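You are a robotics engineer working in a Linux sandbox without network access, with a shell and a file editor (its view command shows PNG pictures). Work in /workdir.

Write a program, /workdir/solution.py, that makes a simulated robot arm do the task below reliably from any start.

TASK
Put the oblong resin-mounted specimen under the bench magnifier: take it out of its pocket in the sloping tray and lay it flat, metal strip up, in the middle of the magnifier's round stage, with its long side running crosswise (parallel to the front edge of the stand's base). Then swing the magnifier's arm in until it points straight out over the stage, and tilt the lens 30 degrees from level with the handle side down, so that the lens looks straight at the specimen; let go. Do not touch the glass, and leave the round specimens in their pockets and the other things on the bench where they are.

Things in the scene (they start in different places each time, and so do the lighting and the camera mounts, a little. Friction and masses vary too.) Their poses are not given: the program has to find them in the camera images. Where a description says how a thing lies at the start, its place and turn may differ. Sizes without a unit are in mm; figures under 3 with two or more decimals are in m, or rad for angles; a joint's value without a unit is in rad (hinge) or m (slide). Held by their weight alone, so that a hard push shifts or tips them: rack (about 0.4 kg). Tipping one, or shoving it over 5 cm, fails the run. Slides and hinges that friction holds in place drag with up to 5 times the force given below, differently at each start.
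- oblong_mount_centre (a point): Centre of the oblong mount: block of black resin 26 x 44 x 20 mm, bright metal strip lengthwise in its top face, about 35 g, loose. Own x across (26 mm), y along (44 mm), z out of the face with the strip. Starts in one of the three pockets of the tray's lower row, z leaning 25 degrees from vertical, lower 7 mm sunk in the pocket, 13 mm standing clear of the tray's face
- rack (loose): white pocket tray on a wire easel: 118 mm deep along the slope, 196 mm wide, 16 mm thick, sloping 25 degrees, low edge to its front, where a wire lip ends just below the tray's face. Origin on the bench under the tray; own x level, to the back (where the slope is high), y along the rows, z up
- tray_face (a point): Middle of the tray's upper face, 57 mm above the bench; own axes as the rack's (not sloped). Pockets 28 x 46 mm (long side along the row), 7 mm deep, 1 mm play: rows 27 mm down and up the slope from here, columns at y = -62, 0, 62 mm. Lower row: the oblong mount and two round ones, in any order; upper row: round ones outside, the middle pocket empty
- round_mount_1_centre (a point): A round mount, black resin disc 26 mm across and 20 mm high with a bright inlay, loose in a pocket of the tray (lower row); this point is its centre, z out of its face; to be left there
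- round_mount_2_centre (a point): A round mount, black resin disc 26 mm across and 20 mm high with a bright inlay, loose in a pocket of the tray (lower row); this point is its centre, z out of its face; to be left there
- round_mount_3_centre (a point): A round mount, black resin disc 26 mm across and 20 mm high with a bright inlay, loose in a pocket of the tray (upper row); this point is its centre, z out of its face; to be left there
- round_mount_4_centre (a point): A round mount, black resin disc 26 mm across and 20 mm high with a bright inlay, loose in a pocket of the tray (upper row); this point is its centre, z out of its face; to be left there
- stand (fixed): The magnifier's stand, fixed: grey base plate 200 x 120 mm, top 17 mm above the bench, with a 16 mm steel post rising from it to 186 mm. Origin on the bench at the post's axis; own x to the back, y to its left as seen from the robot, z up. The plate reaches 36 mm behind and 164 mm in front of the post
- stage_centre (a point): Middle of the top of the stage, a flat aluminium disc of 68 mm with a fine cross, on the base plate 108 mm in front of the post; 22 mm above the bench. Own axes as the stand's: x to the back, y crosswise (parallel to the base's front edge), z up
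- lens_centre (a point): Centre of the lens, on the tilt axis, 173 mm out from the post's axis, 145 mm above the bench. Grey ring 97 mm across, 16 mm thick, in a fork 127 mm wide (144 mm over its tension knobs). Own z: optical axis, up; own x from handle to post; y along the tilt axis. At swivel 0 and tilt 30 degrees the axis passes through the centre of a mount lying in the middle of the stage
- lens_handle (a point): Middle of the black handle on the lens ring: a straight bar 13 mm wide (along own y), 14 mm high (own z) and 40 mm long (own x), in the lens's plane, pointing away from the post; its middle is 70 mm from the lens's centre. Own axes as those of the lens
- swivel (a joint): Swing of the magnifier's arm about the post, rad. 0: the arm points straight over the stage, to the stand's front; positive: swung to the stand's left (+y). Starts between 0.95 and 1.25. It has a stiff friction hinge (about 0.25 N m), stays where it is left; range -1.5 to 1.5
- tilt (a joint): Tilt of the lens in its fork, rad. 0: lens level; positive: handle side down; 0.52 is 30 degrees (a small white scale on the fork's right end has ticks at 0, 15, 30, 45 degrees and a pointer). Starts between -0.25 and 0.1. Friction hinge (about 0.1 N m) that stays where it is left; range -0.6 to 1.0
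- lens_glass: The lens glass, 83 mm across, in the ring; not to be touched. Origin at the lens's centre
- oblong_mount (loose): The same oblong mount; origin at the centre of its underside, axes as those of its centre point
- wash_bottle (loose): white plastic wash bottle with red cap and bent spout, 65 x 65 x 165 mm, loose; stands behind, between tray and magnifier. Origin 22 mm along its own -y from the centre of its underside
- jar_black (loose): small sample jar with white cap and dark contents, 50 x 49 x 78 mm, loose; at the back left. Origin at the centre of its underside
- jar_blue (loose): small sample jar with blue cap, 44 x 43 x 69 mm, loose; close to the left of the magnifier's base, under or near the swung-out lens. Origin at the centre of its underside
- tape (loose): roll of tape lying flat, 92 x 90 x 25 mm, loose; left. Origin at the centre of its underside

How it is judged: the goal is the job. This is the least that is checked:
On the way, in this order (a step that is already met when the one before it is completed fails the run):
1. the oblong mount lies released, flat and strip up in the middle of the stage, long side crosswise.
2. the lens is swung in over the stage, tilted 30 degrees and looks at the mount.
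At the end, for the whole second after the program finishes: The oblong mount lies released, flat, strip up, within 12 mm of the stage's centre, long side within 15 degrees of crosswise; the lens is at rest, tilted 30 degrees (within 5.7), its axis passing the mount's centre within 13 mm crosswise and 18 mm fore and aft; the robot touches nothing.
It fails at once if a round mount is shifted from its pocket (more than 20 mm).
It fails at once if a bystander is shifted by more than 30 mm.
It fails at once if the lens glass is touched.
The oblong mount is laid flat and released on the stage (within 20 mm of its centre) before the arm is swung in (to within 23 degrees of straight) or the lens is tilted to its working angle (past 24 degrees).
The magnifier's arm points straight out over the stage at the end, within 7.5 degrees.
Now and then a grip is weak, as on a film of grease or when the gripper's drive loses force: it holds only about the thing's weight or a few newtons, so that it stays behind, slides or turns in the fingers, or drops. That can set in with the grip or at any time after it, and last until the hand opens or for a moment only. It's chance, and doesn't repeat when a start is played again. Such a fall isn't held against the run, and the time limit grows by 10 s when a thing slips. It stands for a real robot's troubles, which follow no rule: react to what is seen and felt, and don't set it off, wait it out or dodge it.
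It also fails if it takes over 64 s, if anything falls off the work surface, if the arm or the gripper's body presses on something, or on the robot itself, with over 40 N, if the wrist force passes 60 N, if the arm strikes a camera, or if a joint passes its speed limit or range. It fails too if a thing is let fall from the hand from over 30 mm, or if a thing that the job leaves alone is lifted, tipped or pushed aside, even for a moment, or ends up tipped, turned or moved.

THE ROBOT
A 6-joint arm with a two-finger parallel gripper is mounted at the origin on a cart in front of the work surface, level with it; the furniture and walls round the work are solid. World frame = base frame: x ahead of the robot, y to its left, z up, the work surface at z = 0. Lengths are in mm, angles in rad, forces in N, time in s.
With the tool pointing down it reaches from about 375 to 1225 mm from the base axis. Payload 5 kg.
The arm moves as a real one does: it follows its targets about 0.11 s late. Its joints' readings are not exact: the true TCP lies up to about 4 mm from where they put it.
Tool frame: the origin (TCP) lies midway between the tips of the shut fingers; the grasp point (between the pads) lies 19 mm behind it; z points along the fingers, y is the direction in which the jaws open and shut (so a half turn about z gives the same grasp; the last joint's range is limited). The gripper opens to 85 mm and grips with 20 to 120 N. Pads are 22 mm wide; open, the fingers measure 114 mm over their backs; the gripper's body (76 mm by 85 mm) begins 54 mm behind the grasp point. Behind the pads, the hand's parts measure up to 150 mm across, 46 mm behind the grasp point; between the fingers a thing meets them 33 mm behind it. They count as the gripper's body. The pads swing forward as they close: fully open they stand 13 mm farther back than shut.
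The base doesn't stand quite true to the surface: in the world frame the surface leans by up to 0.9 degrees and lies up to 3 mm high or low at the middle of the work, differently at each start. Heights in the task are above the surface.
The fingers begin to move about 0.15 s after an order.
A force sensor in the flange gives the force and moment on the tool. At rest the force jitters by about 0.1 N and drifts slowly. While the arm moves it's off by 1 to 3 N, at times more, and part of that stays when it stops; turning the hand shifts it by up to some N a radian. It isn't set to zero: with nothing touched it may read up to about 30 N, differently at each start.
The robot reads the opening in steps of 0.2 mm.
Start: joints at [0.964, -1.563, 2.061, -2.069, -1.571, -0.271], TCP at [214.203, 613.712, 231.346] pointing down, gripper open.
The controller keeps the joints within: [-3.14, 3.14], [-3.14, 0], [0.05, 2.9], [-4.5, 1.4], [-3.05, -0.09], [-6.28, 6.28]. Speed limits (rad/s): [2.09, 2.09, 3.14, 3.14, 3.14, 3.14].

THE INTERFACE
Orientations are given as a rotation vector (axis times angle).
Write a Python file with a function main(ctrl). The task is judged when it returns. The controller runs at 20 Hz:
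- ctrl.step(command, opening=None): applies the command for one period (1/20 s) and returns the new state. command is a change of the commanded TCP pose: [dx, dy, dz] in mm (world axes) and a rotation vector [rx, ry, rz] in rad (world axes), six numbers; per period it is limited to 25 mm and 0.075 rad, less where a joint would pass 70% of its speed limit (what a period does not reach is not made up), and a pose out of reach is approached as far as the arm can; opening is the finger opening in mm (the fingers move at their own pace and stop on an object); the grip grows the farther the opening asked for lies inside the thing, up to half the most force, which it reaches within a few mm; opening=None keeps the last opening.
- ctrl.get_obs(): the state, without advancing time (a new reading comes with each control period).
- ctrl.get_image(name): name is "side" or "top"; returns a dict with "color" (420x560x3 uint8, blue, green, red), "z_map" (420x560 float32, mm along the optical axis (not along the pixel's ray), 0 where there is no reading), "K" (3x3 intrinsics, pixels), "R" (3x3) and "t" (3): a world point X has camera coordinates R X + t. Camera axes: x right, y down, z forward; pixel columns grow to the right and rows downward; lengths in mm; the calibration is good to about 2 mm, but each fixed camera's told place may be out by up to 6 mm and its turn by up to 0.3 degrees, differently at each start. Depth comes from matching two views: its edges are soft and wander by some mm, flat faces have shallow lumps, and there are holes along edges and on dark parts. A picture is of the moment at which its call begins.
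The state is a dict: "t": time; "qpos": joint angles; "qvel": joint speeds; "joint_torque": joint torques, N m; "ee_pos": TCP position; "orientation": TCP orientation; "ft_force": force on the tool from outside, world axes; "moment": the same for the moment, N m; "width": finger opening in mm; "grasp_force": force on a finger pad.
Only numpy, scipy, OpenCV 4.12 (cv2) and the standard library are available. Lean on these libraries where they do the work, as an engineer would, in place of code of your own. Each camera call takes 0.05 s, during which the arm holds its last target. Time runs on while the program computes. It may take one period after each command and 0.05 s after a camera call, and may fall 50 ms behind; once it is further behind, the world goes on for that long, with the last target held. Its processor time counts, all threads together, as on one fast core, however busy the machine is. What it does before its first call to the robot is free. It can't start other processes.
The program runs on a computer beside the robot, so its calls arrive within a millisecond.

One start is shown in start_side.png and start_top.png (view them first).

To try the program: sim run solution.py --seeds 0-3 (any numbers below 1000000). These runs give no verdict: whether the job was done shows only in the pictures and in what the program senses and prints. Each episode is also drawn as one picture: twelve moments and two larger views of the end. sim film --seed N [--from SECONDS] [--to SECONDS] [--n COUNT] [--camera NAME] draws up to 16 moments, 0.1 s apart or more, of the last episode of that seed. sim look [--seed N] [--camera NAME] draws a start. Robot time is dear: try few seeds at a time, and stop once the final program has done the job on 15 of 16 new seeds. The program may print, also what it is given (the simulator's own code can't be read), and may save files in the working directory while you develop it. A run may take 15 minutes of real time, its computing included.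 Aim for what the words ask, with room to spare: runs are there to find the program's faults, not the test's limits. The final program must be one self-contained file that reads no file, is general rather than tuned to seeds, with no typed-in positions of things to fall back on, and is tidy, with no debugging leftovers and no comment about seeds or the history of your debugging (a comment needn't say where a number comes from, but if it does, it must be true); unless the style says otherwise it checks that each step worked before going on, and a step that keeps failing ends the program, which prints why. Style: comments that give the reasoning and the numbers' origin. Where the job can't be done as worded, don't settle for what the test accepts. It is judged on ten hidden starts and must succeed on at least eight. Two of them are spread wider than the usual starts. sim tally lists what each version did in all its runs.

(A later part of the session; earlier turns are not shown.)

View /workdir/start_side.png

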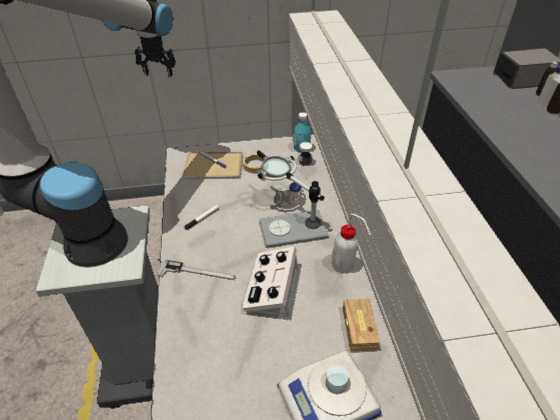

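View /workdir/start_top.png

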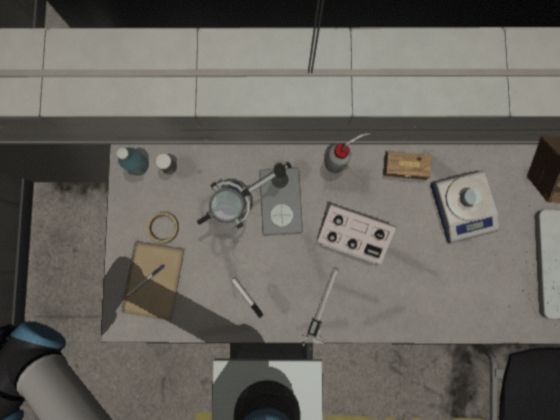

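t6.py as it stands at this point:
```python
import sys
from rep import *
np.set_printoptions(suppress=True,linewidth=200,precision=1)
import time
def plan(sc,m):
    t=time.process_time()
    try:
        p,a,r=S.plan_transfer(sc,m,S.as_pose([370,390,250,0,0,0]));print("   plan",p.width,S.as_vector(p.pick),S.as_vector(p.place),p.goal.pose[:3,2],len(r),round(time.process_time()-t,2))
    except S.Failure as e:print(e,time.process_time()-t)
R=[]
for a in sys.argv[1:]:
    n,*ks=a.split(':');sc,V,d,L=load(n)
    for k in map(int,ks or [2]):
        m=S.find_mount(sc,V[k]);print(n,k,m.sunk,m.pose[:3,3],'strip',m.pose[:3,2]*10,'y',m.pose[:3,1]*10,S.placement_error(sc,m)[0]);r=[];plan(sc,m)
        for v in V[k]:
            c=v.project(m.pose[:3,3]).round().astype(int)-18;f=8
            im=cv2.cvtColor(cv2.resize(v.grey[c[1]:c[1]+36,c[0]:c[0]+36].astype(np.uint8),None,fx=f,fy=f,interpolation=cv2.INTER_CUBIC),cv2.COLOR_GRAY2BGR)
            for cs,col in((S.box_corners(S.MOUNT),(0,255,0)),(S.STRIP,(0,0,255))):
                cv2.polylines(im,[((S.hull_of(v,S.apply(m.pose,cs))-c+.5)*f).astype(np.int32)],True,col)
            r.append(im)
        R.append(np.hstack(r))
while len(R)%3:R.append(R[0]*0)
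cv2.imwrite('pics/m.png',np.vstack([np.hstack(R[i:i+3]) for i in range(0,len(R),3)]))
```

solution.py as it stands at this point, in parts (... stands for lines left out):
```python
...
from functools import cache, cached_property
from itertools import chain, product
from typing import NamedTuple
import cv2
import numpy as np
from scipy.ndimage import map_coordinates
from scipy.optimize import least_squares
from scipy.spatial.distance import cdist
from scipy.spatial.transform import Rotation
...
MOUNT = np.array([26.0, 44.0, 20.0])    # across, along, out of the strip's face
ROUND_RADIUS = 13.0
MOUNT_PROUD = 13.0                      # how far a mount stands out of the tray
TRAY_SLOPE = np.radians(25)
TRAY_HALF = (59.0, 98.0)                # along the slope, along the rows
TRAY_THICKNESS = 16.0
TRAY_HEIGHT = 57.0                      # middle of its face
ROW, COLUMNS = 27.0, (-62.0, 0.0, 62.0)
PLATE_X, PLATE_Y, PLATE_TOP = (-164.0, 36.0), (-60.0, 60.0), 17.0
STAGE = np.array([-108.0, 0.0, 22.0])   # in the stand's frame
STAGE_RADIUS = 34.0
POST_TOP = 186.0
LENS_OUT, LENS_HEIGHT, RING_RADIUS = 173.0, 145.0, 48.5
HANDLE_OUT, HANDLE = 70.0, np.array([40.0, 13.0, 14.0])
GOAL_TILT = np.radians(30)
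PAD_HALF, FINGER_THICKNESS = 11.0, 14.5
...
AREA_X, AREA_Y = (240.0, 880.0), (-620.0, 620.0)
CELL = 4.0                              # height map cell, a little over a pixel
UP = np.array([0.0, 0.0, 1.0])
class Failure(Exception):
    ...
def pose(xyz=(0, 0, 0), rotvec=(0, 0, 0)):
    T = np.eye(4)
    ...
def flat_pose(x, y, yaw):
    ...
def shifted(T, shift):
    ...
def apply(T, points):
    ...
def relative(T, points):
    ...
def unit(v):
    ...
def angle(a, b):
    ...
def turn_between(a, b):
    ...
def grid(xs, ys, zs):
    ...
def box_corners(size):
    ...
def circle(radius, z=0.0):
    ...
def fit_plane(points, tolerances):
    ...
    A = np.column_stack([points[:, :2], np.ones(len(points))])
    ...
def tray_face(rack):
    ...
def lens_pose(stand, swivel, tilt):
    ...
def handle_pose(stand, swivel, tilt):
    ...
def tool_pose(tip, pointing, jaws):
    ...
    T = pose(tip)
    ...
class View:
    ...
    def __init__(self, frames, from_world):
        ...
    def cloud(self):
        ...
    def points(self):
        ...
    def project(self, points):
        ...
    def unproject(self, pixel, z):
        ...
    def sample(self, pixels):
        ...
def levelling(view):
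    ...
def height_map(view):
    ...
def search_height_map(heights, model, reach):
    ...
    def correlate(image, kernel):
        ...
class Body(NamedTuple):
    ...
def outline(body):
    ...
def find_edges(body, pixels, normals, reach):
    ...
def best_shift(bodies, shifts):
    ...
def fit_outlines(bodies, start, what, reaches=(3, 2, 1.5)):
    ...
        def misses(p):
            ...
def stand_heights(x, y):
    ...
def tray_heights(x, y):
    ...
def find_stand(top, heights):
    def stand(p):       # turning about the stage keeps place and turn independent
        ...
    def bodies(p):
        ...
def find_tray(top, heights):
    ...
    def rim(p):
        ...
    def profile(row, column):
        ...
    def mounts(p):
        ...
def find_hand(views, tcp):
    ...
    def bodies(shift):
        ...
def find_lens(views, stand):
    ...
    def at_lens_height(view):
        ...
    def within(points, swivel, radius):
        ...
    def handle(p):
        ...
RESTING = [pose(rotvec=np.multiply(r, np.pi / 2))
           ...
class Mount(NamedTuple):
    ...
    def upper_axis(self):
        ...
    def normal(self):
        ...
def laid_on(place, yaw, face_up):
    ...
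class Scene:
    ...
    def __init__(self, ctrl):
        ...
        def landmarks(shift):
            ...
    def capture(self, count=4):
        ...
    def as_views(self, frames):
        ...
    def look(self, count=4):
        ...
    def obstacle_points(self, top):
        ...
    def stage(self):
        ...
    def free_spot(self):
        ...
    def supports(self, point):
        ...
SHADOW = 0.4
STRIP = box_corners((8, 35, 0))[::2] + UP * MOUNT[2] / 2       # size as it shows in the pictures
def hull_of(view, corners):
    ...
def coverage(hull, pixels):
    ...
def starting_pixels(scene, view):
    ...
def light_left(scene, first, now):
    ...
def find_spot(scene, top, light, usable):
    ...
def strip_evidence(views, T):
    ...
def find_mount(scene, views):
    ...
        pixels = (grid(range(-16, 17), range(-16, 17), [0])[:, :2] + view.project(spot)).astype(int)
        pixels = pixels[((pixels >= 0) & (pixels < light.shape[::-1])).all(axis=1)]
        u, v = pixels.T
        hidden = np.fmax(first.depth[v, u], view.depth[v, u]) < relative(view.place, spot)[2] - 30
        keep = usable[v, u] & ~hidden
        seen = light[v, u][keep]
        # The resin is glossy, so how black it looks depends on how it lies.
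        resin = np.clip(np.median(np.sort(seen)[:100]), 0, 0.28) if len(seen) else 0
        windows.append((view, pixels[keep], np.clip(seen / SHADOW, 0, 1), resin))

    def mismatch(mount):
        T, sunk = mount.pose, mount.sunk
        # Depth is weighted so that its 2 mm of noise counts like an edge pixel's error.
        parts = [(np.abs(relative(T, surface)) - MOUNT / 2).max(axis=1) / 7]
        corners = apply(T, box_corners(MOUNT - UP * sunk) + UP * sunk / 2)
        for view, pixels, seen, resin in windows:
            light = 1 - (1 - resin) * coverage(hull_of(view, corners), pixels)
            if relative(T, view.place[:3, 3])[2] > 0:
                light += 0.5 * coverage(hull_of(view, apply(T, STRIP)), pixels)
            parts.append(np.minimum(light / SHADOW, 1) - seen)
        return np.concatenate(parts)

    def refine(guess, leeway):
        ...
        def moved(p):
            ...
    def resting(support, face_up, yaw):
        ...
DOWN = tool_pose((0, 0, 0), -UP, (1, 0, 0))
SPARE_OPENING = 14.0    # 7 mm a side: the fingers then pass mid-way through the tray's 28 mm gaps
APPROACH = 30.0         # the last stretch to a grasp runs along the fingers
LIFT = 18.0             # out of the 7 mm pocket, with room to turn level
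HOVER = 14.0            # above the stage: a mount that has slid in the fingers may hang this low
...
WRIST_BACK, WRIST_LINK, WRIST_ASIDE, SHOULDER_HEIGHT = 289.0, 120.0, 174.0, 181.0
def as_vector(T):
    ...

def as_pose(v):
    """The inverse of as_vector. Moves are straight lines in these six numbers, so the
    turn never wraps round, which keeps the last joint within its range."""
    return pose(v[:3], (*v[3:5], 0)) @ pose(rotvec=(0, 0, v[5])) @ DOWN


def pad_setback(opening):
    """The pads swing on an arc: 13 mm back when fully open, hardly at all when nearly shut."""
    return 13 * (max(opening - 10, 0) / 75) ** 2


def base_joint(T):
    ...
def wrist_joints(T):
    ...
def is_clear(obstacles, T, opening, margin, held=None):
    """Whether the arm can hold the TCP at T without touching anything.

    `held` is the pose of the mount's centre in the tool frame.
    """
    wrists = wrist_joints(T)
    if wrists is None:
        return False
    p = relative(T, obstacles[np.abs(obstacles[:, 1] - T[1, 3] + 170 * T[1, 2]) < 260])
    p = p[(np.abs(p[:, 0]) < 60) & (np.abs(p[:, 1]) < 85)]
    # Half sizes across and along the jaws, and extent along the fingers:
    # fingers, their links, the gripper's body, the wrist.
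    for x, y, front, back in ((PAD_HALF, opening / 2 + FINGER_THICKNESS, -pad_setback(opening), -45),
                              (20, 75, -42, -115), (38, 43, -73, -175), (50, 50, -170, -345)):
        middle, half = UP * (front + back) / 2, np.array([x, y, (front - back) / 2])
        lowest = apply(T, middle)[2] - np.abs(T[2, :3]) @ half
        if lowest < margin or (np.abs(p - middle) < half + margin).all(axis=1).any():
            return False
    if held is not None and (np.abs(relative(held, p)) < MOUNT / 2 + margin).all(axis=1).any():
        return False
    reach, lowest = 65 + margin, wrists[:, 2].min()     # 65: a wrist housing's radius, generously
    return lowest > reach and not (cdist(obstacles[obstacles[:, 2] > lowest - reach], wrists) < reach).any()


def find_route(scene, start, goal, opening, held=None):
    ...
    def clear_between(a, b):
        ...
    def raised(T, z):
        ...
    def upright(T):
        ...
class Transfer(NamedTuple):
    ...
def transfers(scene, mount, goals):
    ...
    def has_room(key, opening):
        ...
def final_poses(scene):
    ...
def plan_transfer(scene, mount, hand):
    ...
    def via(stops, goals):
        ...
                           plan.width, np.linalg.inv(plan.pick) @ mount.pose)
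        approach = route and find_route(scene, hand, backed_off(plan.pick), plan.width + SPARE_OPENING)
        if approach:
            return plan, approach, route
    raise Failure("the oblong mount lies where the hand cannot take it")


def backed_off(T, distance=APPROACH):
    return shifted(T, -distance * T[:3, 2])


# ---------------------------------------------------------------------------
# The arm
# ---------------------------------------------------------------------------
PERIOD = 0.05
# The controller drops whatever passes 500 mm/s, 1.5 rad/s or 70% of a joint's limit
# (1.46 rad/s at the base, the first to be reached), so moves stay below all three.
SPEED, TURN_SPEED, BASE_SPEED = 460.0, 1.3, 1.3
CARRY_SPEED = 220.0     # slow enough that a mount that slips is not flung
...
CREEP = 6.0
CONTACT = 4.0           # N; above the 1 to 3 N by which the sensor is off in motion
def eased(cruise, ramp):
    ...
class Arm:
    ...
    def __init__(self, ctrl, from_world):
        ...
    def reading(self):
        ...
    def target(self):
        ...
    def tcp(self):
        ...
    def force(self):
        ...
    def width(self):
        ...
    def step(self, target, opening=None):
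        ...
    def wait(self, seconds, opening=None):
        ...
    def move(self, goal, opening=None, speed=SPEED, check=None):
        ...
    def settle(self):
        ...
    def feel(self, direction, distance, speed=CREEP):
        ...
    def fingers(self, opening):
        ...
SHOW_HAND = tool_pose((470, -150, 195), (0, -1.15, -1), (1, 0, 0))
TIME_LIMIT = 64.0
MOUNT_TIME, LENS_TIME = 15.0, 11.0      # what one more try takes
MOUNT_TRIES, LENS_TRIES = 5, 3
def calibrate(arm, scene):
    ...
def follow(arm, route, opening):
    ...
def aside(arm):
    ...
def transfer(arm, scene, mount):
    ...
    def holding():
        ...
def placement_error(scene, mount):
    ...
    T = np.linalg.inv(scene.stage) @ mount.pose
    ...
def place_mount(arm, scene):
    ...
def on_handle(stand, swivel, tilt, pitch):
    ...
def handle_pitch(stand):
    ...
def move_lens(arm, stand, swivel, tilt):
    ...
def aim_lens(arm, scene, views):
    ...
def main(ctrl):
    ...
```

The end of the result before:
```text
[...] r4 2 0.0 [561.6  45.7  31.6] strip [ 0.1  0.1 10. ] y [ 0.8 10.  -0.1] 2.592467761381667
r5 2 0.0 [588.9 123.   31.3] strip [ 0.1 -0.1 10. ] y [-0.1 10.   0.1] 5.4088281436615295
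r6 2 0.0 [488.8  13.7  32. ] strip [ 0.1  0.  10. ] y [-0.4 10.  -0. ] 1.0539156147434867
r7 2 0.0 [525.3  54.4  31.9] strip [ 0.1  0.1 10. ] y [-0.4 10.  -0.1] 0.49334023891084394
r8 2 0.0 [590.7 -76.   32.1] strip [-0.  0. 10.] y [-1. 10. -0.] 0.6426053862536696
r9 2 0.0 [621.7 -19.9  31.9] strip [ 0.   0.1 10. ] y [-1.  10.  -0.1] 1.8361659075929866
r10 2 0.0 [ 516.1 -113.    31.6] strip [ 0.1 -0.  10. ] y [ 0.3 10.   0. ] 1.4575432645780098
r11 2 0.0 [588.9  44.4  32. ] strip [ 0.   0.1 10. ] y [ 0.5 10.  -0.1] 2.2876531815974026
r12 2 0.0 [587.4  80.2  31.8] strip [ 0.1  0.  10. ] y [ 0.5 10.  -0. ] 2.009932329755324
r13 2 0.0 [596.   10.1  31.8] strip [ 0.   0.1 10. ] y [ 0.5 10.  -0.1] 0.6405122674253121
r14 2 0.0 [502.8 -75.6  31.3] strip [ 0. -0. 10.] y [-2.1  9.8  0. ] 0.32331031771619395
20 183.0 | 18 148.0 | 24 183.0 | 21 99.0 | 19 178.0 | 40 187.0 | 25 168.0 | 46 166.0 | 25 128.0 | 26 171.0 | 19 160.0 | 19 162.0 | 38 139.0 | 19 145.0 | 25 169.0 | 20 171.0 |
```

```bash
cd /workdir; python3 - <<'E'
s=open('solution.py').read()
def rep(a,b):
    global s
    assert s.count(a)==1,(a,s.count(a))
    s=s.replace(a,b)
rep('''        resin = np.clip(np.median(np.sort(seen)[:100]), 0, 0.28) if len(seen) else 0
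        windows.append((view, pixels[keep], np.clip(seen / SHADOW, 0, 1), resin))''','''        resin = np.clip(np.median(np.sort(seen)[:60]), 0, 0.35) if len(seen) else 0
        windows.append((view, pixels[keep], np.clip((seen - resin) / (1 - resin) / SHADOW, 0, 1)))''')
rep('''seen, resin in windows:
            light = 1 - (1 - resin) * coverage''','''seen in windows:
            light = 1 - coverage''')
rep('''    p = relative(T, obstacles[np.abs(obstacles[:, 1] - T[1, 3] + 170 * T[1, 2]) < 260])''','''    # For speed, first drop the points that are far from the hand's middle or from its axis.
    p = relative(T, obstacles[np.abs(obstacles[:, 1] - T[1, 3] + 170 * T[1, 2]) < 260])''')
rep('''def backed_off(T, distance=APPROACH):
    return shifted(T, -distance * T[:3, 2])


''','')
rep('''def pad_setback''','''def backed_off(T, distance=APPROACH):
    return shifted(T, -distance * T[:3, 2])


def pad_setback''')
open('solution.py','w').write(s)
E
python3 t6.py htray20 hside21 hedge22 hlip28:2:3 hrim25:2:3 r{0..13} | grep -v plan | cut -c1-120
```

View /workdir/pics/m.png

```text
htray20 2 0.0 [ 377.8 -323.5    9.8] strip [  0.1  -0.1 -10. ] y [-2.4 -9.7  0. ] 431.4211790928801
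hside21 2 0.0 [408.7  -7.4  12.9] strip [ -0.4 -10.    0.1] y [-10.    0.4   0.1] 127.77112369698901
hedge22 2 0.0 [494.2 -44.   18.8] strip [ 0.2 -5.1  8.6] y [-0.9  8.5  5.1] 79.3095011290072
hlip28 2 0.0 [ 408.8 -400.8   12.9] strip [-8.8 -4.7  0.1] y [-4.7  8.8 -0. ] 549.4510558471989
hlip28 3 0.0 [564.7 123.2  35.1] strip [-5.8 -8.2 -0.1] y [-8.2  5.8 -0.1] 5.397672751523977
hrim25 2 0.0 [ 478.1 -233.1   13. ] strip [ 9.9 -1.3  0. ] y [-1.3 -9.9  0.1] 277.4710271886577
hrim25 3 0.0 [ 420.  -418.    12.6] strip [ 0. 10.  0.] y [-10.    0.   -0.1] 469.37727127824854
r0 2 0.0 [560.4  59.7  31.8] strip [-0.1  0.2 10. ] y [ 1.2  9.9 -0.1] 2.3807159065790158
r1 2 0.0 [507.   30.5  31.3] strip [ 0.  0. 10.] y [ 0.9 10.  -0. ] 1.638197348309034
r2 2 0.0 [527.8  -1.3  31.7] strip [-0.   0.3 10. ] y [ 1.1  9.9 -0.2] 2.3818435518184917
r3 2 0.0 [525.   -9.1  32. ] strip [-0.2  0.1 10. ] y [-1.5  9.9 -0.1] 1.5578199339530954
r4 2 0.0 [562.   42.3  31.7] strip [-0. -0. 10.] y [1.  9.9 0. ] 0.8525510742960781
r5 2 0.0 [588.7 119.2  31.5] strip [-0.  0. 10.] y [ 0.2 10.  -0. ] 2.0571941105823837
r6 2 0.0 [488.8  11.4  32. ] strip [ 0.  0. 10.] y [-0.2 10.  -0. ] 1.6530674386027746
r7 2 0.0 [525.4  52.1  32. ] strip [ 0.   0.1 10. ] y [-0.2 10.  -0.1] 2.4230067916064577
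r8 2 0.0 [591.  -77.4  32.3] strip [-0.1  0.  10. ] y [-1.3  9.9 -0. ] 2.0282167633623325
r9 2 0.0 [622.6 -22.   32.1] strip [ 0.1  0.1 10. ] y [-1.  10.  -0.1] 0.48165012712933153
r10 2 0.0 [ 516.1 -115.4   31.8] strip [ 0.  0. 10.] y [ 0.5 10.  -0. ] 0.9556491951477594
r11 2 0.0 [588.9  43.9  32.1] strip [-0.1  0.1 10. ] y [ 0.5 10.  -0.1] 2.186560427142107
r12 2 0.0 [588.1  76.4  32. ] strip [ 0.   0.1 10. ] y [ 0.8 10.  -0.1] 2.0898868922201452
r13 2 0.0 [596.1   9.6  31.8] strip [-0.1  0.1 10. ] y [ 0.5 10.  -0.1] 0.3178354485803252
```

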